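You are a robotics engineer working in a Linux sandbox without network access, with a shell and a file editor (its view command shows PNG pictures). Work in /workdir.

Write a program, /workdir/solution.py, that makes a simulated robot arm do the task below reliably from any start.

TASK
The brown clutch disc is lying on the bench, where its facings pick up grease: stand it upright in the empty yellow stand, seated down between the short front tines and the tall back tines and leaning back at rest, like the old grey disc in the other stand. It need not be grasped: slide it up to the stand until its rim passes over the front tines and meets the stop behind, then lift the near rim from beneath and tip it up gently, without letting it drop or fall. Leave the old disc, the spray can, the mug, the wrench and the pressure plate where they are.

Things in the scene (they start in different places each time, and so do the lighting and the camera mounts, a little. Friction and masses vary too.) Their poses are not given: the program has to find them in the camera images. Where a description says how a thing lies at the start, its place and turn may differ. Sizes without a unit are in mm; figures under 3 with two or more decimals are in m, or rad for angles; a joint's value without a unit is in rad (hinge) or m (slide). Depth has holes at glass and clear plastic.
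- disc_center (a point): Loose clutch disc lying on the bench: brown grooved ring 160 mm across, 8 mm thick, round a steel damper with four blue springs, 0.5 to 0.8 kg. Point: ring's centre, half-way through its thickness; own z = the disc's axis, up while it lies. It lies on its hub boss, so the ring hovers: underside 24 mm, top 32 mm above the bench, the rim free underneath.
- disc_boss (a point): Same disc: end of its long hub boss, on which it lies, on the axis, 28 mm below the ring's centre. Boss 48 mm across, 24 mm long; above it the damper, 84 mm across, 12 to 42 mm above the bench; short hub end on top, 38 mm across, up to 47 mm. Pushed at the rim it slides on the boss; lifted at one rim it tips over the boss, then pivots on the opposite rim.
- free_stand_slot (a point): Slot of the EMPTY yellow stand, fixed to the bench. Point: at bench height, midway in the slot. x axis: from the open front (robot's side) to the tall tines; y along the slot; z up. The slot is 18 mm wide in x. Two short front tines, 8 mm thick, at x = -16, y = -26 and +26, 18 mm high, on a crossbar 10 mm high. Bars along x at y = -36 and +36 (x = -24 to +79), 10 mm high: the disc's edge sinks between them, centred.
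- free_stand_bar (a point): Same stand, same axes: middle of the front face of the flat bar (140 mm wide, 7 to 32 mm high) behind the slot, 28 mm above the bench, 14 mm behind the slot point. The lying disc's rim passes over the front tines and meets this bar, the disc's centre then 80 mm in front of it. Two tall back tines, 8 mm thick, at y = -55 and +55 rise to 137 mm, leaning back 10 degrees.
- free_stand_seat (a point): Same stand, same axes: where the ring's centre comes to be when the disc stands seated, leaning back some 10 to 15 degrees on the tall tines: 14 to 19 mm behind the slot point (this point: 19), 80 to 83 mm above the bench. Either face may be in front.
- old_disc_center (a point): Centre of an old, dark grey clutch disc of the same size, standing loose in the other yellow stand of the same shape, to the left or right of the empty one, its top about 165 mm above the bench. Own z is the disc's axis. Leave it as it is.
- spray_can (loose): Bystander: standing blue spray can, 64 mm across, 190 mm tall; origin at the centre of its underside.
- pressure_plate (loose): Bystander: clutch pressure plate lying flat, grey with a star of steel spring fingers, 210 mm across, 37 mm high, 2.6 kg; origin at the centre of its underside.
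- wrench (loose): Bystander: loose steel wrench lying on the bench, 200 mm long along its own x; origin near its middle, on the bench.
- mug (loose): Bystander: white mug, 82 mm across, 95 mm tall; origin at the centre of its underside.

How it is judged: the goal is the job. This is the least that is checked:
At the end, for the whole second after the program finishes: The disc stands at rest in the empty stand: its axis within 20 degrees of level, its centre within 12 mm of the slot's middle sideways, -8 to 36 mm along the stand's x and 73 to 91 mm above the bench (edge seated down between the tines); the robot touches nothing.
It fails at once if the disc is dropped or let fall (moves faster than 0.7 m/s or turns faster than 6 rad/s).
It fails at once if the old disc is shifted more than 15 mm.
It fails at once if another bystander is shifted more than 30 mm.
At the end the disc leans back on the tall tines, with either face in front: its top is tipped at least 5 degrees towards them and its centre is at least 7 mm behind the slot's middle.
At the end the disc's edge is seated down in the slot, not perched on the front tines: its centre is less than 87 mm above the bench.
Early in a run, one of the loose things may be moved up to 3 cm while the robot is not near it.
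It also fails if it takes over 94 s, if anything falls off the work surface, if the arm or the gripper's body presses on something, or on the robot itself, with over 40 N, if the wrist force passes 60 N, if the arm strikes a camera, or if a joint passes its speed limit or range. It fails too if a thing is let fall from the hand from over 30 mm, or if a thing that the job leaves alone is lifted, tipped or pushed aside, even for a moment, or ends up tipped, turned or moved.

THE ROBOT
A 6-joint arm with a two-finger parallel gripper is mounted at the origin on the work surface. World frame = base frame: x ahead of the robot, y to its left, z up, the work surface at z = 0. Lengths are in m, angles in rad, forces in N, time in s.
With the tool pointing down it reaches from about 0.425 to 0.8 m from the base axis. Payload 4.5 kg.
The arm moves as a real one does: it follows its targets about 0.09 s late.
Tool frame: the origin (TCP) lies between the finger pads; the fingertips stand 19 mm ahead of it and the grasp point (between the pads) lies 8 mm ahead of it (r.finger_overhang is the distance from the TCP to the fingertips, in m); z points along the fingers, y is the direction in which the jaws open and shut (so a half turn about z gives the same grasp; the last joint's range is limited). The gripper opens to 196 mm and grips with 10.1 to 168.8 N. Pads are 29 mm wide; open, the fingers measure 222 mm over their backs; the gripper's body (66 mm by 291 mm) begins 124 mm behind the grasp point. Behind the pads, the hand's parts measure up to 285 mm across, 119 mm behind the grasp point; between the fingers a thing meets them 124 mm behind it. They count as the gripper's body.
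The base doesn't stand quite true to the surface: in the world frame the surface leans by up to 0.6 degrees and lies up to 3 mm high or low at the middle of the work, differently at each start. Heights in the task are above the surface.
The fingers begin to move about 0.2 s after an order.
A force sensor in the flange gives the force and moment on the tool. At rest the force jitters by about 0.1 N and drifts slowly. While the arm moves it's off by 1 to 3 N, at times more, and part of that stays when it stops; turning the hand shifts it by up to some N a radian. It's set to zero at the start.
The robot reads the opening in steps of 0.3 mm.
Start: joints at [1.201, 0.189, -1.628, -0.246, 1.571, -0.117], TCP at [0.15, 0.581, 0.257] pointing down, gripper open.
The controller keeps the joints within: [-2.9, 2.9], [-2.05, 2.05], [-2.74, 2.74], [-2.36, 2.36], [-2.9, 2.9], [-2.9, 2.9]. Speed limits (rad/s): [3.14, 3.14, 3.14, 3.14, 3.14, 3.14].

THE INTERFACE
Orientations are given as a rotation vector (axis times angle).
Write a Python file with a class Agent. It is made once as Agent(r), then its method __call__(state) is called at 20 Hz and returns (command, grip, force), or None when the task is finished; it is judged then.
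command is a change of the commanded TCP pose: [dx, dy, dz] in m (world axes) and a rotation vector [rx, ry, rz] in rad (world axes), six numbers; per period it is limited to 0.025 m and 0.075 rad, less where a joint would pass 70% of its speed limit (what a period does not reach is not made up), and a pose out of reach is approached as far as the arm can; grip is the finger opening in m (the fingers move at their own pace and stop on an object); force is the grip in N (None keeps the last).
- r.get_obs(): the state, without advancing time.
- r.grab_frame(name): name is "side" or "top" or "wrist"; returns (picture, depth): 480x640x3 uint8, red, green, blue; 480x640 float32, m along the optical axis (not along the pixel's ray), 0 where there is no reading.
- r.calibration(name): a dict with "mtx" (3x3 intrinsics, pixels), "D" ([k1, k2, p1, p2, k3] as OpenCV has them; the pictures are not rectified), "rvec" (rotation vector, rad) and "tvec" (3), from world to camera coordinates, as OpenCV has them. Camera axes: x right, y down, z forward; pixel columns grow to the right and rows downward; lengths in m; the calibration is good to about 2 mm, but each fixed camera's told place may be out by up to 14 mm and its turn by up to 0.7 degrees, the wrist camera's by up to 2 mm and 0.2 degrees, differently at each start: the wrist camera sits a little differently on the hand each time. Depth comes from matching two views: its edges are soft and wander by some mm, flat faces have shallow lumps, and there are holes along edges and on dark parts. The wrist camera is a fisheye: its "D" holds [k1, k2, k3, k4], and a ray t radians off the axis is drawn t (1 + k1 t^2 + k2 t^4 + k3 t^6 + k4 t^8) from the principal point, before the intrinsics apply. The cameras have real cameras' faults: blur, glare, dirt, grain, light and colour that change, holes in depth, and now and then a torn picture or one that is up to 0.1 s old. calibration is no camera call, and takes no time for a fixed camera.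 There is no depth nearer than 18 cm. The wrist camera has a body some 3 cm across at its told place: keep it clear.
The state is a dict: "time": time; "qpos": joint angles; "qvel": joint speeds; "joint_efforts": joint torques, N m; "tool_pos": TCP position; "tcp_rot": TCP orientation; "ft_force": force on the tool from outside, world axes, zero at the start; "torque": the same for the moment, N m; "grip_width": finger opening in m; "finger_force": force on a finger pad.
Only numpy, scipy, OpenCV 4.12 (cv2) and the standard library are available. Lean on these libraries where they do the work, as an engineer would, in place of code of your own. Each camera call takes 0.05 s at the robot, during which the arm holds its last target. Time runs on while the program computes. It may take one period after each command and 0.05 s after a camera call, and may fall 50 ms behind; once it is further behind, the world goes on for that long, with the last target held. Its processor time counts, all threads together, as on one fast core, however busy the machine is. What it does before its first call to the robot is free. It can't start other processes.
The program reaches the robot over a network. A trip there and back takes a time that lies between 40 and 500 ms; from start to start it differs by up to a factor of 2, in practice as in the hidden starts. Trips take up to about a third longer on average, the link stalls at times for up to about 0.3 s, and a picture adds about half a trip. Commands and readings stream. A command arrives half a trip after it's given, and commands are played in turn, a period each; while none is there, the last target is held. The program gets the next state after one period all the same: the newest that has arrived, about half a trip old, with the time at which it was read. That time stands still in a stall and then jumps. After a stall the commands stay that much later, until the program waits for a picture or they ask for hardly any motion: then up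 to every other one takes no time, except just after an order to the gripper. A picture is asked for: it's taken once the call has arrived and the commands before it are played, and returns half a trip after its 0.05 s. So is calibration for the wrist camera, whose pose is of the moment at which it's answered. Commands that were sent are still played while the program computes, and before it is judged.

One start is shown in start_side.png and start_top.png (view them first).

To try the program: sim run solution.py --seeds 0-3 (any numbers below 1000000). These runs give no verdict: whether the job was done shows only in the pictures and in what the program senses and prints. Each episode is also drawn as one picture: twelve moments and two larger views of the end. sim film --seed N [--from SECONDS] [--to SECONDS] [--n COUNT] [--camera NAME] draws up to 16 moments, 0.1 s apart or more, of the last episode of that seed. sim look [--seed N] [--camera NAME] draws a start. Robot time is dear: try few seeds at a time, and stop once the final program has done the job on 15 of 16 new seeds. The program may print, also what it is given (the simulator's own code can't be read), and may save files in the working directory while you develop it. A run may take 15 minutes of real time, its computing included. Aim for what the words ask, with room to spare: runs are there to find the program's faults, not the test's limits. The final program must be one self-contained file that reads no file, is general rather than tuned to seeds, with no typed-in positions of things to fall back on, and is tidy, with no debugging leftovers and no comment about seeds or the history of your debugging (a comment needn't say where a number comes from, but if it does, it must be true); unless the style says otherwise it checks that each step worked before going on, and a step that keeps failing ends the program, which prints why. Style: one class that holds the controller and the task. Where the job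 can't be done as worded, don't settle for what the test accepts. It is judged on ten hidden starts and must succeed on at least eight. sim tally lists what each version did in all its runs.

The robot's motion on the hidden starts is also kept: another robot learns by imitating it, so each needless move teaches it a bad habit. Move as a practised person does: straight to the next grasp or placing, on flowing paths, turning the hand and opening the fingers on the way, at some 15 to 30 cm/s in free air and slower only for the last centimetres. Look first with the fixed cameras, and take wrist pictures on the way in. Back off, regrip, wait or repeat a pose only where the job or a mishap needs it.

View /workdir/start_side.png

View /workdir/start_top.png

```bash
cd /workdir; ls -la; sim --help; sim run --help; sim film --help; sim look --help; nproc; python3 -V
```

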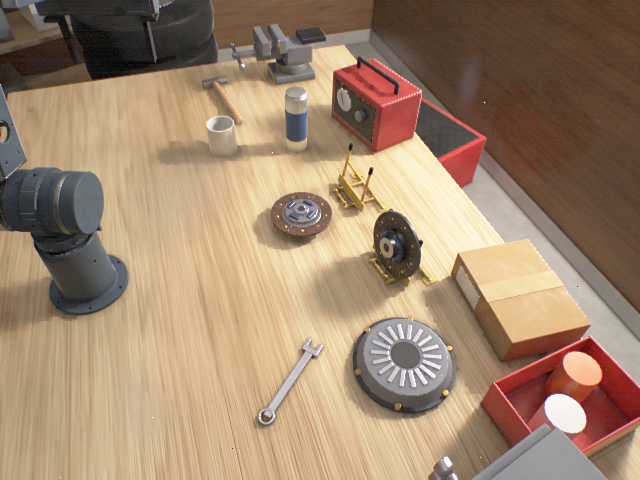

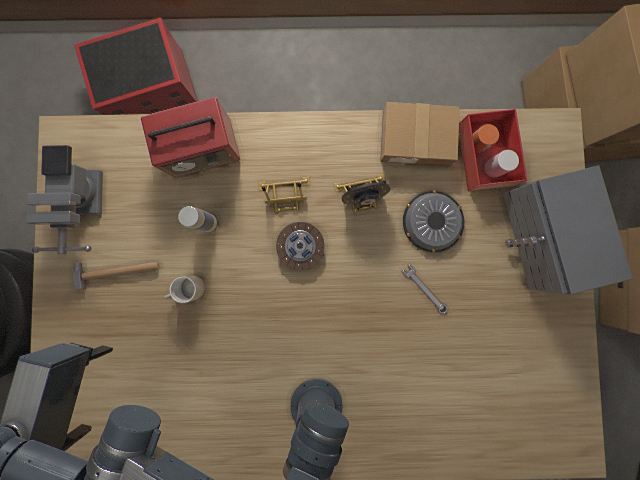

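```text
total 952
drwxr-xr-x  3 agent agent   4096 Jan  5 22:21 .
drwxr-xr-x 23 root  root    4096 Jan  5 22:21 ..
drwxr-xr-x  2 agent agent   4096 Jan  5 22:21 pics
-rw-r--r--  1 agent agent 495357 Jan  1  1970 start_side.png
-rw-r--r--  1 agent agent 465533 Jan  1  1970 start_top.png
usage: sim [-h] {run,look,film,tally} ...

positional arguments:
  {run,look,film,tally}

options:
  -h, --help            show this help message and exit
usage: sim run [-h] [--seeds SEEDS] [--film] program

positional arguments:
  program

options:
  -h, --help     show this help message and exit
  --seeds SEEDS
  --film
usage: sim film [-h] [--seed SEED] [--from START] [--to STOP] [--n N]
                [--camera CAMERA]

options:
  -h, --help       show this help message and exit
  --seed SEED
  --from START
  --to STOP
  --n N
  --camera CAMERA
usage: sim look [-h] [--seed SEED] [--camera CAMERA]

options:
  -h, --help       show this help message and exit
  --seed SEED
  --camera CAMERA
4
Python 3.13.15
```

```bash
cd /workdir; mkdir -p data; cat > probe0.py <<'E'
import numpy as np, pickle, time
class Agent:
    def __init__(s,r): s.r=r
    def __call__(s,st):
        d={'st':st}
        for n in ('top','side','wrist'):
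            d[n]=(*s.r.grab_frame(n), s.r.calibration(n)); print(n,s.r.get_obs()['time'], d[n][2])
        print(st, [a for a in dir(s.r) if not a.startswith('_')])
        pickle.dump(d,open('data/start_%d.pkl'%(abs(d['top'][2]['tvec'][0])*1e6),'wb'))
E
sim run probe0.py --seeds 0-3; for i in 4 5 6 7 8 9; do sim look --seed $i --camera top; done; ls pics data
```

```text
seed 0: ran (2.26 s)
  peaks (forces smoothed over 0.04 s; joint_speed as a share of its limit): {'wrist_N': 0.06, 'joint_speed': 0.0}
  printed:
    top 0.2 {'mtx': array([[366.18,   0.  , 321.49],
           [  0.  , 366.23, 235.12],
           [  0.  ,   0.  ,   1.  ]]), 'D': array([-0.03299,  0.0374 ,  0.00034, -0.00014, -0.01302]), 'rvec': array([ 2.1865757 , -2.17533542,  0.07120949]), 'tvec': array([-0.03851264,  0.5534558 ,  1.19820121])}
    side 0.4583 {'mtx': array([[489.59,   0.  , 316.41],
           [  0.  , 489.59, 217.19],
           [  0.  ,   0.  ,   1.  ]]), 'D': array([0., 0., 0., 0., 0.]), 'rvec': array([ 2.31907973, -0.44604349,  0.1578687 ]), 'tvec': array([-0.51657698,  0.17440573,  1.12154437])}
    wrist 0.8917 {'mtx': array([[152.5 ,   0.  , 320.5 ],
           [  0.  , 152.2 , 237.15],
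           [  0.  ,   0.  ,   1.  ]]), 'D': array([ 0.1013, -0.0175,  0.    ,  0.    ]), 'rvec': array([-2.91722553,  0.37181352,  0.0375479 ]), 'tvec': array([0.00100232, 0.56154258, 0.60871355])}
    {'time': 0.0, 'qpos': array([ 1.20099782,  0.18887869, -1.6280018 , -0.24561619,  1.5708009 ,
           -0.11700768]), 'qvel': array([ 0.00146682, -0.00158028, -0.00213878, -0.00166573, -0.00198565,
           -0.00026983]), 'joint_efforts': array([-3.20803193e-02, -4.30023719e+01,  3.13072410e+01, -8.21133936e+00,
           -1.12443342e-02,  9.68144146e-03]), 'tool_pos': array([0.15000383, 0.58082166, 0.25735484]), 'tcp_rot': array([ 2.48356563e+00,  1.92354196e+00, -6.33383918e-04]), 'ft_force': array([0., 0., 0.]), 'torque': array([-6.22618306e-05, -8.76043848e-04,  5.29928034e-04]), 'finger_force': 0.0, 'grip_width': 0.196539} ['Unreachable', 'calibration', 'finger_overhang', 'get_obs', 'grab_frame']
seed 1: ran (2.07 s)
  peaks (forces smoothed over 0.04 s; joint_speed as a share of its limit): {'wrist_N': 0.03, 'joint_speed': 0.0}
  printed:
    top 0.1667 {'mtx': array([[366.18,   0.  , 321.49],
           [  0.  , 366.23, 235.12],
           [  0.  ,   0.  ,   1.  ]]), 'D': array([-0.03299,  0.0374 ,  0.00034, -0.00014, -0.01302]), 'rvec': array([ 2.21328991, -2.17926291,  0.09625093]), 'tvec': array([-0.04485905,  0.54502929,  1.17349318])}
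    side 0.3917 {'mtx': array([[489.59,   0.  , 316.41],
           [  0.  , 489.59, 217.19],
           [  0.  ,   0.  ,   1.  ]]), 'D': array([0., 0., 0., 0., 0.]), 'rvec': array([ 2.33076415, -0.39700794,  0.14201924]), 'tvec': array([-0.51438665,  0.16125775,  1.129415  ])}
    wrist 0.7083 {'mtx': array([[152.5 ,   0.  , 320.5 ],
           [  0.  , 152.2 , 237.15],
           [  0.  ,   0.  ,   1.  ]]), 'D': array([ 0.1013, -0.0175,  0.    ,  0.    ]), 'rvec': array([-2.91674596,  0.37173892,  0.03772234]), 'tvec': array([0.00102003, 0.56140836, 0.60868693])}
    {'time': 0.0, 'qpos': array([ 1.20100392,  0.18928347, -1.62802637, -0.24561975,  1.57080414,
           -0.11699832]), 'qvel': array([-0.00040085,  0.00038741, -0.00233416,  0.00049271,  0.00334086,
            0.00230567]), 'joint_efforts': array([-2.92448199e-01, -3.72317391e+01,  3.14285662e+01, -8.23285252e+00,
           -2.57935633e-03,  2.26033340e-02]), 'tool_pos': array([0.14999539, 0.58081263, 0.25710158]), 'tcp_rot': array([ 2.48339716e+00,  1.92340502e+00, -1.20885702e-03]), 'ft_force': array([0., 0., 0.]), 'torque': array([0.01015385, 0.00676884, 0.00382608]), 'finger_force': 0.0, 'grip_width': 0.196539} ['Unreachable', 'calibration', 'finger_overhang', 'get_obs', 'grab_frame']
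seed 2: ran (2.23 s)
  peaks (forces smoothed over 0.04 s; joint_speed as a share of its limit): {'wrist_N': 0.05, 'joint_speed': 0.0}
  printed:
    top 0.2 {'mtx': array([[366.18,   0.  , 321.49],
           [  0.  , 366.23, 235.12],
           [  0.  ,   0.  ,   1.  ]]), 'D': array([-0.03299,  0.0374 ,  0.00034, -0.00014, -0.01302]), 'rvec': array([ 2.16400056, -2.16456716,  0.03722205]), 'tvec': array([-0.00719752,  0.54633691,  1.1810574 ])}
    side 0.45 {'mtx': array([[489.59,   0.  , 316.41],
           [  0.  , 489.59, 217.19],
           [  0.  ,   0.  ,   1.  ]]), 'D': array([0., 0., 0., 0., 0.]), 'rvec': array([ 2.30809046, -0.38174893,  0.19319034]), 'tvec': array([-0.52886115,  0.18259718,  1.10803348])}
    wrist 0.8667 {'mtx': array([[152.5 ,   0.  , 320.5 ],
           [  0.  , 152.2 , 237.15],
           [  0.  ,   0.  ,   1.  ]]), 'D': array([ 0.1013, -0.0175,  0.    ,  0.    ]), 'rvec': array([-2.91722918,  0.37181538,  0.03754608]), 'tvec': array([0.00100196, 0.56154472, 0.60871399])}
    {'time': 0.0, 'qpos': array([ 1.20100482,  0.18888272, -1.62800654, -0.24561691,  1.57079769,
           -0.11699549]), 'qvel': array([-0.00081161, -0.00188723,  0.00228273,  0.00089303,  0.00160601,
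           -0.00188746]), 'joint_efforts': array([ 3.48714114e-02, -4.31232298e+01,  3.12869413e+01, -8.20499690e+00,
           -4.64865479e-03, -1.73875789e-02]), 'tool_pos': array([0.15000008, 0.58082088, 0.25735011]), 'tcp_rot': array([ 2.48356515e+00,  1.92353130e+00, -6.41618333e-04]), 'ft_force': array([0., 0., 0.]), 'torque': array([-0.00015587,  0.00147513,  0.00111239]), 'finger_force': 0.0, 'grip_width': 0.196539} ['Unreachable', 'calibration', 'finger_overhang', 'get_obs', 'grab_frame']
seed 3: ran (2.25 s)
  peaks (forces smoothed over 0.04 s; joint_speed as a share of its limit): {'wrist_N': 0.04, 'joint_speed': 0.0}
  printed:
    top 0.2 {'mtx': array([[366.18,   0.  , 321.49],
           [  0.  , 366.23, 235.12],
           [  0.  ,   0.  ,   1.  ]]), 'D': array([-0.03299,  0.0374 ,  0.00034, -0.00014, -0.01302]), 'rvec': array([ 2.21441421, -2.18101787,  0.04243542]), 'tvec': array([-0.05573604,  0.52707698,  1.22491982])}
    side 0.4667 {'mtx': array([[489.59,   0.  , 316.41],
           [  0.  , 489.59, 217.19],
           [  0.  ,   0.  ,   1.  ]]), 'D': array([0., 0., 0., 0., 0.]), 'rvec': array([ 2.33783445, -0.36271478,  0.18137124]), 'tvec': array([-0.51929242,  0.14534504,  1.10398302])}
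    wrist 0.875 {'mtx': array([[152.5 ,   0.  , 320.5 ],
           [  0.  , 152.2 , 237.15],
           [  0.  ,   0.  ,   1.  ]]), 'D': array([ 0.1013, -0.0175,  0.    ,  0.    ]), 'rvec': array([-2.91646931,  0.37171042,  0.03781064]), 'tvec': array([0.00105727, 0.56105057, 0.6086674 ])}
    {'time': 0.0, 'qpos': array([ 1.20099807,  0.18888238, -1.62877172, -0.24562108,  1.5708017 ,
           -0.11700014]), 'qvel': array([-0.0014362 ,  0.00096158,  0.00022912,  0.00151194, -0.00028347,
           -0.00169819]), 'joint_efforts': array([ 3.50259769e-01, -4.31507889e+01,  2.91739094e+01, -8.17283155e+00,
            3.72276069e-02, -3.42052857e-03]), 'tool_pos': array([0.14989975, 0.58055424, 0.25694921]), 'tcp_rot': array([ 2.48325936e+00,  1.92329029e+00, -1.66819978e-03]), 'ft_force': array([0., 0., 0.]), 'torque': array([-0.00799356,  0.00125201,  0.00609369]), 'finger_force': 0.0, 'grip_width': 0.196539} ['Unreachable', 'calibration', 'finger_overhang', 'get_obs', 'grab_frame']
4 run
picture: /workdir/pics/look_1.png
picture: /workdir/pics/look_2.png
picture: /workdir/pics/look_3.png
picture: /workdir/pics/look_4.png
picture: /workdir/pics/look_5.png
picture: /workdir/pics/look_6.png
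data:
start_38512.pkl
start_44859.pkl
start_55736.pkl
start_7197.pkl

pics:
look_1.png
look_2.png
look_3.png
look_4.png
look_5.png
look_6.png
```

```bash
cd /workdir; cat > v.py <<'E'
import cv2,numpy as np,pickle,glob
from scipy.spatial.transform import Rotation as R
ims=[cv2.resize(cv2.imread(f'pics/look_{i}.png'),(640,480)) for i in range(1,7)]
ds=[pickle.load(open(f,'rb')) for f in sorted(glob.glob('data/start*'))]
ims+= [d['top'][0][...,::-1] for d in ds[1:]]
cv2.imwrite('pics/m.png',np.vstack([np.hstack(ims[i:i+3]) for i in (0,3,6)]))
d=ds[0]
def dv(z,a,b): return cv2.applyColorMap(np.clip((z-a)/(b-a)*255,0,255).astype('u1'),cv2.COLORMAP_TURBO)
cv2.imwrite('pics/m2.png',np.vstack([np.hstack([d['wrist'][0][...,::-1],dv(d['wrist'][1],0,1)]),np.hstack([dv(d['top'][1],.9,1.3),dv(d['side'][1],.7,1.6)])]))
np.set_printoptions(precision=4,suppress=True)
for d in ds:
  for n in('top','side','wrist'):
    c=d[n][2];Rc=R.from_rotvec(c['rvec']).as_matrix();p=-Rc.T@c['tvec'];print(n,p)
  Rt=R.from_rotvec(d['st']['tcp_rot']).as_matrix()
  print(Rt.T@(p-d['st']['tool_pos']));print(Rt.T@Rc.T)
print(Rt)
E
python3 v.py
```

View /workdir/pics/m.png

View /workdir/pics/m2.png

```text
top [ 0.4654 -0.0447  1.2349]
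side [ 0.2547 -0.8182  0.906 ]
wrist [0.1676 0.6511 0.4836]
[ 0.0723 -0.0005 -0.2263]
[[-0.0007 -0.9797 -0.2003]
 [ 1.     -0.0008  0.    ]
 [-0.0002 -0.2003  0.9797]]
top [ 0.4646 -0.0135  1.2083]
side [ 0.2788 -0.816   0.9069]
wrist [0.1676 0.6512 0.4832]
[ 0.0724 -0.0005 -0.2262]
[[-0.0007 -0.9797 -0.2004]
 [ 1.     -0.0008  0.    ]
 [-0.0002 -0.2004  0.9797]]
top [ 0.4751 -0.0533  1.2461]
side [ 0.2629 -0.7975  0.8969]
wrist [0.1676 0.651  0.4831]
[ 0.0723 -0.0005 -0.2263]
[[-0.0007 -0.9797 -0.2003]
 [ 1.     -0.0008  0.    ]
 [-0.0002 -0.2003  0.9797]]
top [ 0.4573 -0.0551  1.2171]
side [ 0.2569 -0.807   0.9075]
wrist [0.1676 0.6511 0.4836]
[ 0.0723 -0.0005 -0.2263]
[[-0.0007 -0.9797 -0.2003]
 [ 1.     -0.0008  0.    ]
 [-0.0002 -0.2003  0.9797]]
[[ 0.2501  0.9682 -0.0002]
 [ 0.9682 -0.2501 -0.0004]
 [-0.0005 -0.0001 -1.    ]]
```

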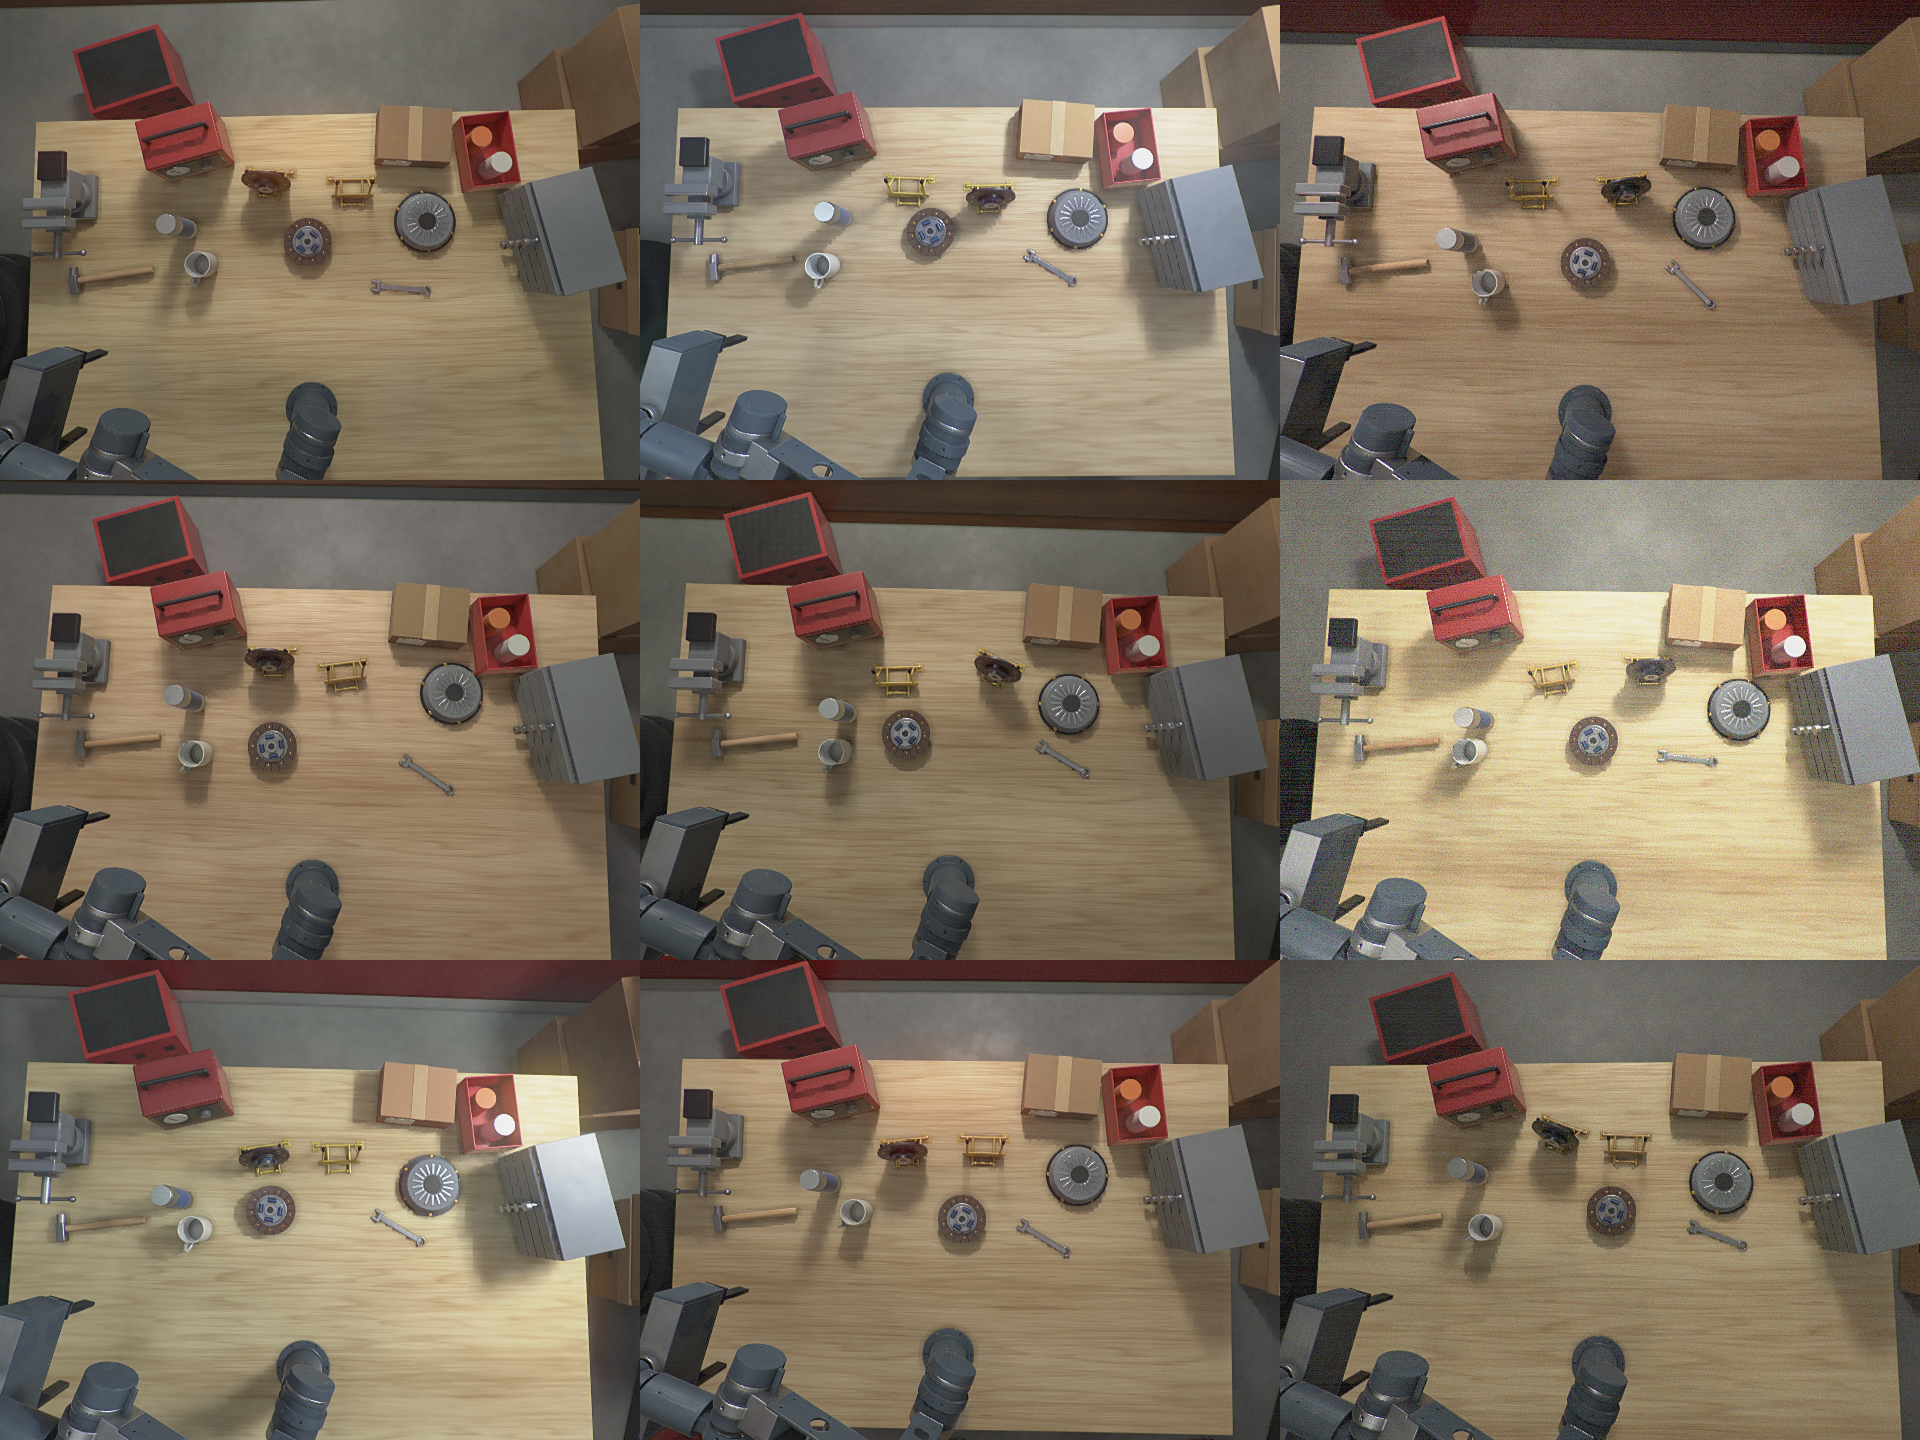

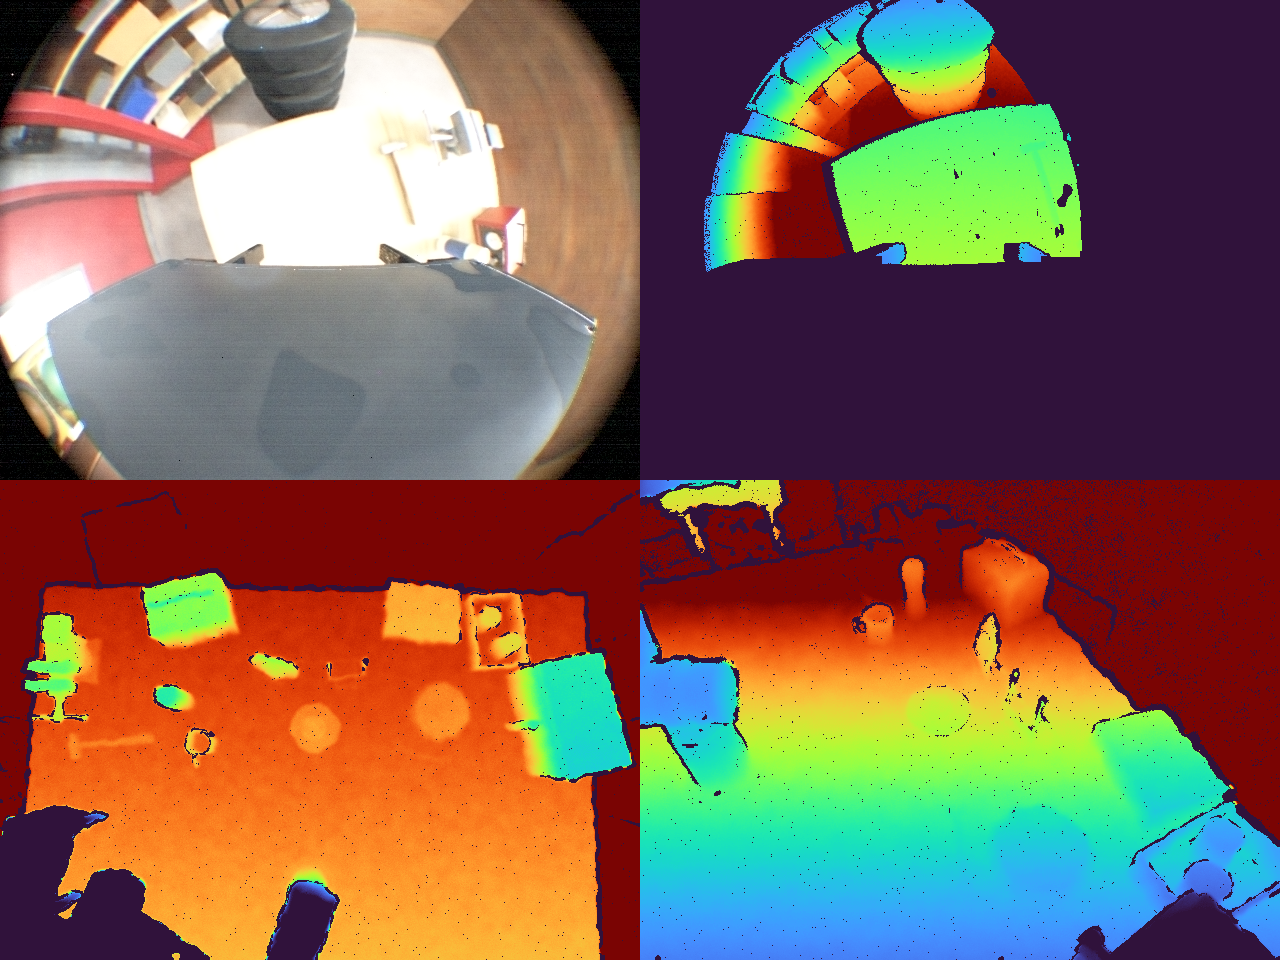

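```bash
cd /workdir; cat > v2.py <<'E'
import cv2,numpy as np,pickle,glob
from scipy.spatial.transform import Rotation as R
ds=[pickle.load(open(f,'rb')) for f in sorted(glob.glob('data/start*'))]
rows=[]
for d in ds:
  row=[]
  for n,(x,y) in(('top',(230,150)),('side',(290,170))):
    im,z,c=d[n];Rc=R.from_rotvec(c['rvec']).as_matrix()
    uv=np.mgrid[:480,:640][::-1].reshape(2,-1).T.astype(float)
    r=np.c_[cv2.undistortPoints(uv[:,None],c['mtx'],c['D'])[:,0],np.ones(len(uv))]
    P=(r*z.reshape(-1,1)-c['tvec'])@Rc
    m=(abs(P[:,0]-.55)<.3)&(abs(P[:,1])<.4)&(abs(P[:,2])<.04);A=np.c_[P[:,:2],np.ones(len(P))]
    k=m
    for t in(.01,.005,.004,.003):
      w=np.linalg.lstsq(A[k],P[k,2],rcond=None)[0];h=P[:,2]-A@w;k=m&(abs(h)<t)
    print(n,w,h[k].std())
    H=cv2.applyColorMap(np.clip((h.reshape(480,640)+.01)/.07*255,0,255).astype('u1'),cv2.COLORMAP_TURBO);H[z==0]=0
    for a in(im[...,::-1],H): row.append(cv2.resize(a[y:y+125,x:x+165],None,fx=3,fy=3,interpolation=cv2.INTER_CUBIC))
  rows.append(np.hstack(row))
cv2.imwrite('pics/m.png',np.vstack(rows))
E
python3 v2.py
```

View /workdir/pics/m.png

```text
top [-0.0053781   0.00575585  0.01150434] 0.0016323965609918133
side [-0.00950083  0.01046989  0.0034716 ] 0.0016182198973434129
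top [-0.01020906  0.00833361 -0.00375928] 0.0016285860897749685
side [-0.01356478 -0.00132939 -0.002184  ] 0.0016195030549472568
top [ 0.00526296 -0.00588532  0.00209113] 0.0016297629885429449
side [ 0.01423085 -0.00755201 -0.02153678] 0.0016261569465764578
top [0.00366712 0.00924207 0.00712077] 0.001627835243833769
side [ 0.01042026  0.01029187 -0.00305393] 0.0016222063798494353
```

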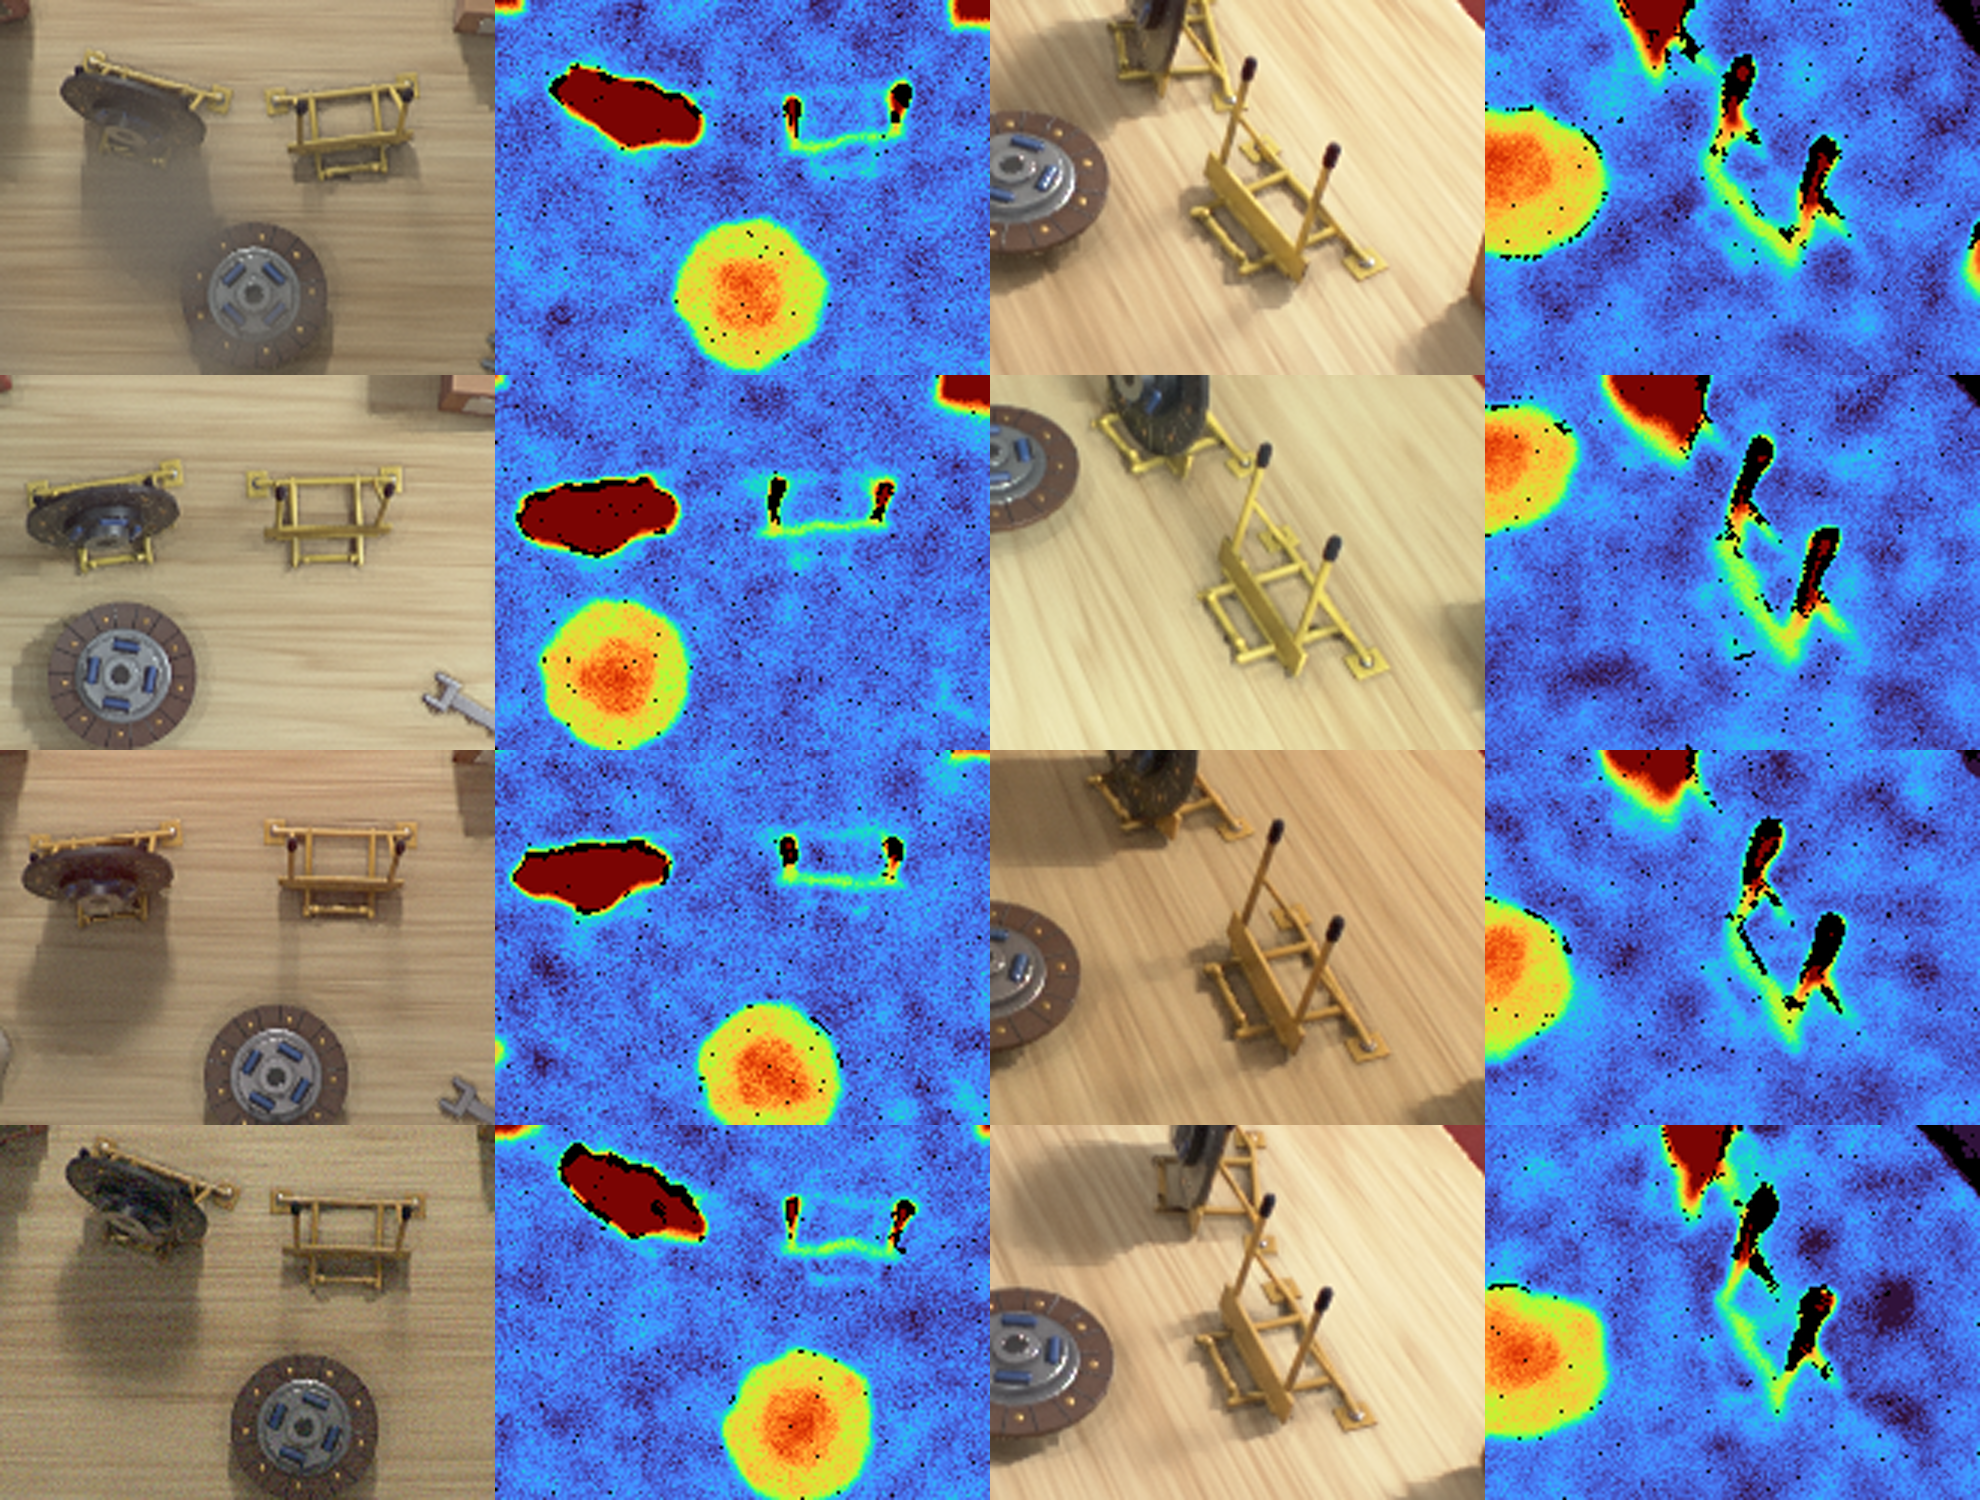

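```bash
cd /workdir; cat > probe1.py <<'E'
import numpy as np, pickle
from scipy.spatial.transform import Rotation as R
def ori(yaw,tilt): return R.from_euler('ZYX',[yaw,np.radians(-tilt),np.pi])
class Agent:
    def __init__(s,r): s.r=r; s.g=None; s.log=[]
    def __call__(s,st):
        s.st=st
        if s.g is None: s.p=st['tool_pos'].copy(); s.R=R.from_rotvec(st['tcp_rot']); s.g=s.run()
        s.log.append((st,s.p.copy(),s.R.as_rotvec()))
        return next(s.g,None)
    def go(s,p,Q,T):
        p0,R0=s.p,s.R; w=(Q*R0.inv()).as_rotvec(); n=int(T*20)
        for i in range(1,n+3):
            u=min(1,i/n);u=u*u*(3-2*u);q=p0+(np.array(p)-p0)*u;Rq=R.from_rotvec(w*u)*R0
            c=np.r_[q-s.p,(Rq*s.R.inv()).as_rotvec()];s.p,s.R=q,Rq
            yield c,.196,None
    def run(s):
        d={}
        def pic(k,n):
            f=s.r.grab_frame(n);o=s.r.get_obs();d[k]=(*f,s.r.calibration(n),o)
        pic('top','top');pic('side','side')
        yield from s.go([.53,0,.26],ori(0,-20),2.6)
        pic('w0','wrist')
        yield from s.go([.53,0,.12],ori(0,-20),.9)
        pic('w1','wrist')
        yield from s.go([.6,0,.25],ori(0,20),1.2)
        yield from s.go([.70,-.1,.25],ori(.1,55),1.5)
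        pic('w2','wrist');pic('s2','side')
        d['log']=s.log
        print(s.st['qpos'],s.st['tool_pos'],s.st['ft_force'])
        pickle.dump(d,open('data/p1_%d.pkl'%(abs(d['top'][2]['tvec'][0])*1e6),'wb'))
E
sim run probe1.py --seeds 8-9; sim run probe1.py --seeds 6;  cat > v3.py <<'E'
import cv2,numpy as np,pickle,glob
ds=[pickle.load(open(f,'rb')) for f in sorted(glob.glob('data/p1*'))]
cv2.imwrite('pics/m.png',np.vstack([np.hstack([cv2.resize(d[k][0][90:282,190:446,::-1],None,fx=2.5,fy=2.5,interpolation=cv2.INTER_CUBIC) for k in('w0','w1')]+[d['s2'][0][...,::-1]]) for d in ds]))
E
python3 v3.py; ls pics
```

View /workdir/pics/m.png

```text
seed 8: ran (10.1 s)
  peaks (forces smoothed over 0.04 s; joint_speed as a share of its limit): {'wrist_N': 7.74, 'joint_speed': 0.42}
  printed:
    [-0.407506    0.69405745 -2.17247714 -2.17448489  1.97249073 -0.3123001 ] [ 0.69686387 -0.09735554  0.25040978] [-0.84217644  3.4743721  -3.99790622]
seed 9: ran (9.62 s)
  peaks (forces smoothed over 0.04 s; joint_speed as a share of its limit): {'wrist_N': 2.45, 'joint_speed': 0.42}
  printed:
    [-0.40940029  0.70233534 -2.16782887 -2.18401361  1.97660992 -0.31200424] [ 0.69797286 -0.0980043   0.25051509] [-2.07809947 -1.8328819  -0.84443299]
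seed 8 drawn, picture: /workdir/pics/film_6_8.png
seed 9 drawn, picture: /workdir/pics/film_6_9.png
2 run
seed 6: ran (9.92 s)
  peaks (forces smoothed over 0.04 s; joint_speed as a share of its limit): {'wrist_N': 2.12, 'joint_speed': 0.42}
  printed:
    [-0.40674673  0.69411985 -2.17228741 -2.17485353  1.97215016 -0.31180037] [ 0.69698121 -0.09694711  0.25055624] [ 1.05551009 -2.73345614  2.963172  ]
seed 6 drawn, picture: /workdir/pics/film_7_6.png
1 run
film_6_8.png
film_6_9.png
film_7_6.png
look_1.png
look_2.png
look_3.png
look_4.png
look_5.png
look_6.png
m.png
m2.png
```

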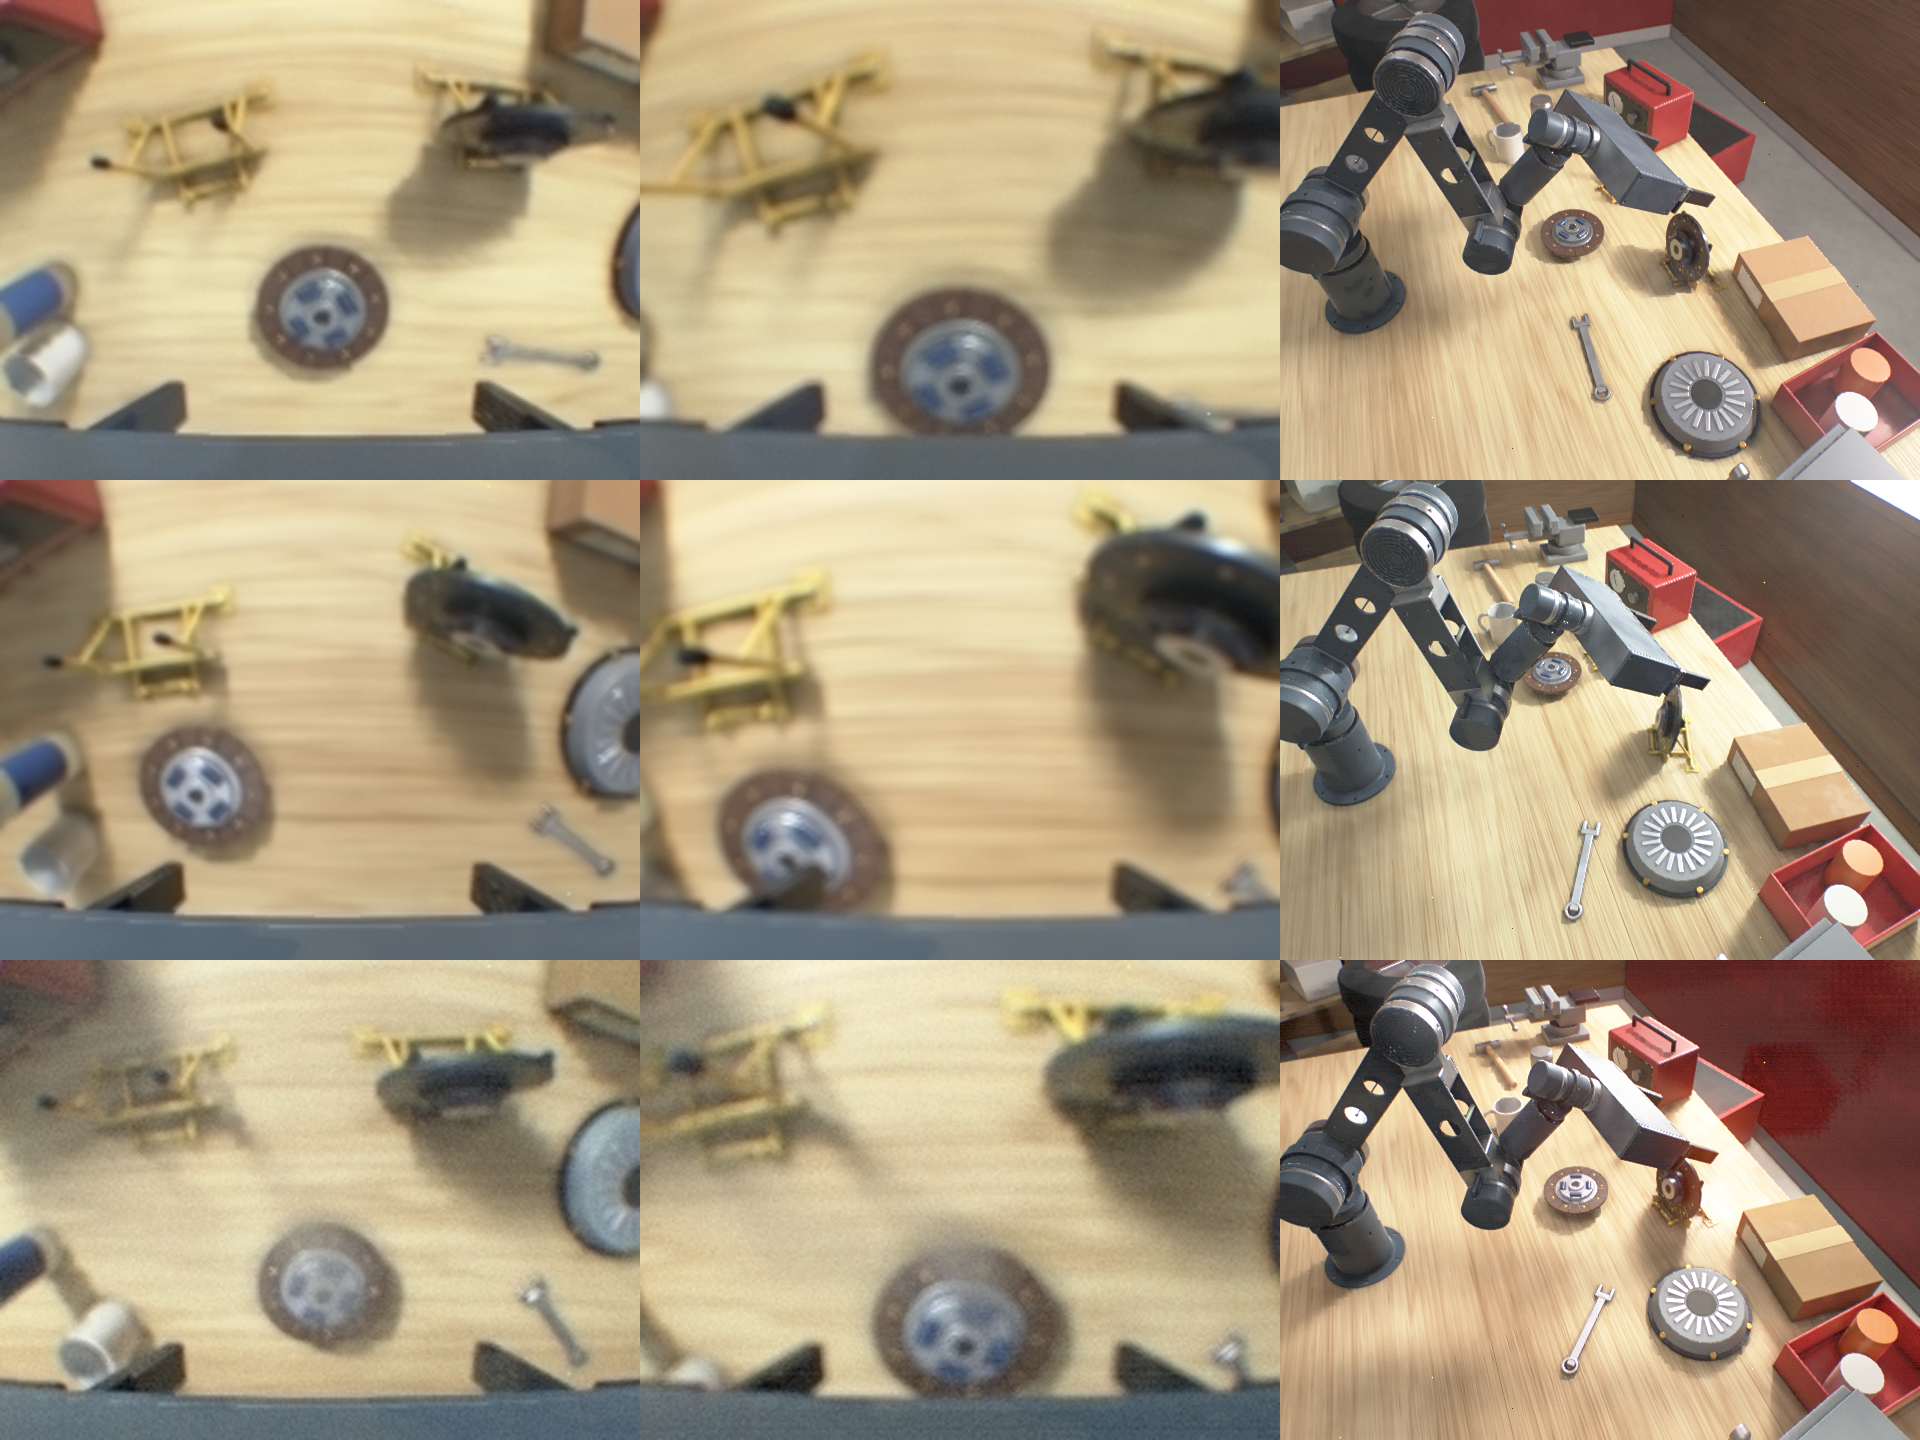

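```bash
cd /workdir; cat > kin.py <<'E'
import numpy as np,pickle,glob
from scipy.spatial.transform import Rotation as R
from scipy.optimize import least_squares
np.set_printoptions(precision=3,suppress=True,linewidth=160)
def Ry(a): return R.from_rotvec([0,a,0]).as_matrix()
def Rz(a): return R.from_rotvec([0,0,a]).as_matrix()
def fk(q,w,sg=(1,1,1),full=False):
    d1,a1,a2,a3,d4,d5,d6=w
    B=Rz(q[0]);p2=B@[a1,0,d1];A=B@Ry(q[1]);p3=p2+A@[0,0,a2];A=A@Ry(-q[2]);p4=p3+A@[0,d4,a3];A=A@Ry(q[3]);p5=p4+A@[0,0,d5]
    A=A@Rz(sg[0]*(q[4]-np.pi/2))@Ry(np.pi/2)@Rz(np.pi+sg[1]*q[5]);p=p5+A@[0,0,d6]
    return (p,A,p3,p4,p5) if full else (p,A)
if __name__=='__main__':
  L=pickle.load(open(sorted(glob.glob('data/p1*'))[0],'rb'))['log']
  for sg in((1,1),(1,-1),(-1,1),(-1,-1)):
    f=lambda w:np.concatenate([np.r_[(k:=fk(s['qpos'],w,sg))[0]-s['tool_pos'],(R.from_matrix(k[1]).inv()*R.from_rotvec(s['tcp_rot'])).as_rotvec()] for s,_,_ in L[::4]])
    r=least_squares(f,[.2,0,.4,.4,.07,.2,.3]);print(sg,r.x.round(4).tolist(),abs(r.fun).max())
  for s,p,r in L[::3]: print(round(s['time'],2),s['qpos'],(s['tool_pos']-p)*1e3,s['ft_force'])
E
python3 kin.py
```

```text
(1, 1) [0.2644, 0.0, 0.3739, 0.3106, 0.0701, 0.2245, 0.2986] 7.076006447448435e-11
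(1, -1) [0.2644, 0.0, 0.3739, 0.3106, 0.0701, 0.2245, 0.2986] 0.6240084774149448
(-1, 1) [0.1492, 0.2124, 0.3157, 0.1671, 0.0909, 0.1419, 0.1713] 0.772442034511472
(-1, -1) [0.1492, 0.2124, 0.3157, 0.1671, 0.0909, 0.1419, 0.1713] 0.8243365921810953
0.0 [ 1.201  0.189 -1.629 -0.246  1.571 -0.117] [0. 0. 0.] [0. 0. 0.]
0.54 [ 1.201  0.189 -1.629 -0.246  1.571 -0.117] [-3.646  5.573  0.02 ] [-0.071 -0.303 -0.108]
0.68 [ 1.196  0.183 -1.633 -0.245  1.571 -0.116] [-12.069  18.894   0.523] [-0.932  0.868  0.614]
0.83 [ 1.173  0.161 -1.655 -0.237  1.576 -0.111] [-20.009  31.013   0.384] [-0.013 -1.209  0.34 ]
0.98 [ 1.143  0.135 -1.679 -0.226  1.581 -0.105] [-31.093  48.021   0.342] [-0.077  1.104 -0.339]
1.13 [ 1.089  0.091 -1.717 -0.205  1.589 -0.099] [-38.12   59.055   0.299] [-0.017  0.622 -0.731]
1.28 [ 1.015  0.04  -1.758 -0.173  1.597 -0.095] [-43.659  67.727   0.339] [ 0.08   0.711 -1.16 ]
1.44 [ 0.917 -0.013 -1.794 -0.13   1.605 -0.095] [-46.258  71.844   0.368] [-0.942  0.154 -1.271]
1.58 [ 0.814 -0.054 -1.815 -0.083  1.61  -0.103] [-50.627  78.594   0.353] [-0.566 -1.079 -1.1  ]
1.73 [ 0.692 -0.084 -1.822 -0.029  1.611 -0.117] [-52.086  80.846   0.355] [-0.373 -1.467 -0.545]
1.89 [ 0.555 -0.094 -1.812  0.027  1.609 -0.136] [-51.125  78.154  -0.403] [1.148 0.031 0.299]
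2.03 [ 0.433 -0.084 -1.783  0.073  1.601 -0.151] [-51.522  78.953   0.522] [-0.579 -1.681  0.198]
2.18 [ 0.31  -0.05  -1.736  0.118  1.589 -0.161] [-48.798  74.724   0.648] [-0.07  -0.849 -0.383]
2.33 [ 0.199  0.    -1.673  0.158  1.576 -0.164] [-44.625  68.292   0.739] [-0.575 -1.93  -0.638]
2.48 [ 0.104  0.061 -1.598  0.197  1.564 -0.159] [-39.03   59.645   0.82 ] [-1.024 -0.81   0.403]
2.63 [ 0.027  0.126 -1.517  0.234  1.553 -0.148] [-32.021  48.792   0.891] [ 0.676 -2.115  1.395]
2.79 [-0.036  0.191 -1.433  0.271  1.544 -0.132] [-22.578  34.178   0.944] [-0.121 -1.841  0.754]
2.94 [-0.078  0.241 -1.365  0.3    1.539 -0.118] [-13.047  19.423   0.97 ] [ 0.364 -1.646 -0.524]
3.09 [-0.103  0.274 -1.319  0.321  1.535 -0.108] [-3.791  5.221  0.971] [-1.527 -2.992 -0.525]
3.61 [-0.111  0.288 -1.301  0.328  1.533 -0.104] [ 0.064  0.371 10.967] [-1.811 -1.276 -0.618]
3.77 [-0.111  0.288 -1.319  0.307  1.533 -0.104] [ 0.631  0.275 31.201] [-1.585 -2.307  1.382]
3.91 [-0.111  0.293 -1.38   0.243  1.533 -0.104] [ 0.576  0.278 44.228] [-2.794 -2.845  1.446]
4.06 [-0.111  0.306 -1.465  0.145  1.533 -0.104] [ 0.476  0.29  46.161] [-1.659 -1.878  0.147]
4.21 [-0.111  0.329 -1.547  0.041  1.533 -0.104] [ 0.241  0.318 37.648] [-1.588 -0.855 -0.185]
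4.36 [-0.111  0.356 -1.609 -0.047  1.533 -0.104] [-0.109  0.356 18.722] [-2.08  -1.184 -1.723]
4.85 [-0.111  0.375 -1.644 -0.104  1.533 -0.104] [-0.037  0.311  0.042] [-1.768 -1.734 -0.033]
5.0 [-0.111  0.375 -1.646 -0.105  1.533 -0.104] [-4.936  0.316 -9.182] [-0.98  -1.855 -0.872]
5.15 [-0.111  0.354 -1.671 -0.139  1.535 -0.105] [-11.466   0.309 -21.221] [-1.974 -1.833 -1.371]
5.3 [-0.113  0.305 -1.726 -0.219  1.542 -0.11 ] [-15.781   0.388 -29.523] [-0.577 -1.932 -2.856]
5.45 [-0.117  0.24  -1.806 -0.342  1.554 -0.116] [-17.627   0.388 -33.296] [-0.774 -0.754 -1.051]
5.6 [-0.122  0.176 -1.895 -0.493  1.569 -0.122] [-17.212   0.393 -32.662] [-1.685 -2.103  0.251]
5.75 [-0.128  0.126 -1.98  -0.655  1.585 -0.127] [-14.637   0.394 -27.833] [-1.903 -2.408  0.329]
5.9 [-0.134  0.096 -2.05  -0.807  1.6   -0.13 ] [ -9.9     0.41  -18.809] [-2.002 -1.06  -0.221]
6.05 [-0.138  0.084 -2.097 -0.922  1.612 -0.131] [-3.323  0.419 -6.285] [-1.463 -1.057 -0.226]
6.21 [-0.14   0.082 -2.116 -0.972  1.617 -0.131] [-1.34   1.726 -0.028] [-2.181 -1.337 -0.657]
6.35 [-0.141  0.082 -2.12  -0.981  1.619 -0.133] [-6.889  7.433  0.817] [-2.581 -1.161 -0.915]
6.5 [-0.152  0.094 -2.137 -1.037  1.63  -0.146] [-12.491  13.3     1.692] [-0.703  0.285  0.192]
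6.65 [-0.175  0.125 -2.17  -1.151  1.652 -0.17 ] [-16.716  17.568   1.682] [-2.654  0.379 -0.347]
6.8 [-0.208  0.178 -2.208 -1.31   1.687 -0.202] [-19.243  20.165   1.681] [-2.382 -1.253 -0.798]
6.96 [-0.249  0.262 -2.241 -1.507  1.737 -0.237] [-19.305  20.259   1.704] [-2.514 -1.998  0.09 ]
7.11 [-0.291  0.362 -2.255 -1.702  1.793 -0.267] [-18.552  19.465   1.725] [-1.661 -2.113 -1.925]
7.26 [-0.332  0.47  -2.249 -1.88   1.851 -0.29 ] [-16.748  17.217   0.943] [-2.933 -1.793 -1.411]
7.41 [-0.367  0.573 -2.224 -2.026  1.906 -0.304] [-12.906  13.22    0.843] [-2.424 -1.635 -0.607]
7.56 [-0.394  0.655 -2.192 -2.129  1.951 -0.31 ] [-7.471  7.599  0.688] [-2.883 -1.901 -0.88 ]
7.7 [-0.409  0.702 -2.168 -2.184  1.977 -0.312] [-2.027  1.996  0.515] [-2.078 -1.833 -0.844]
```

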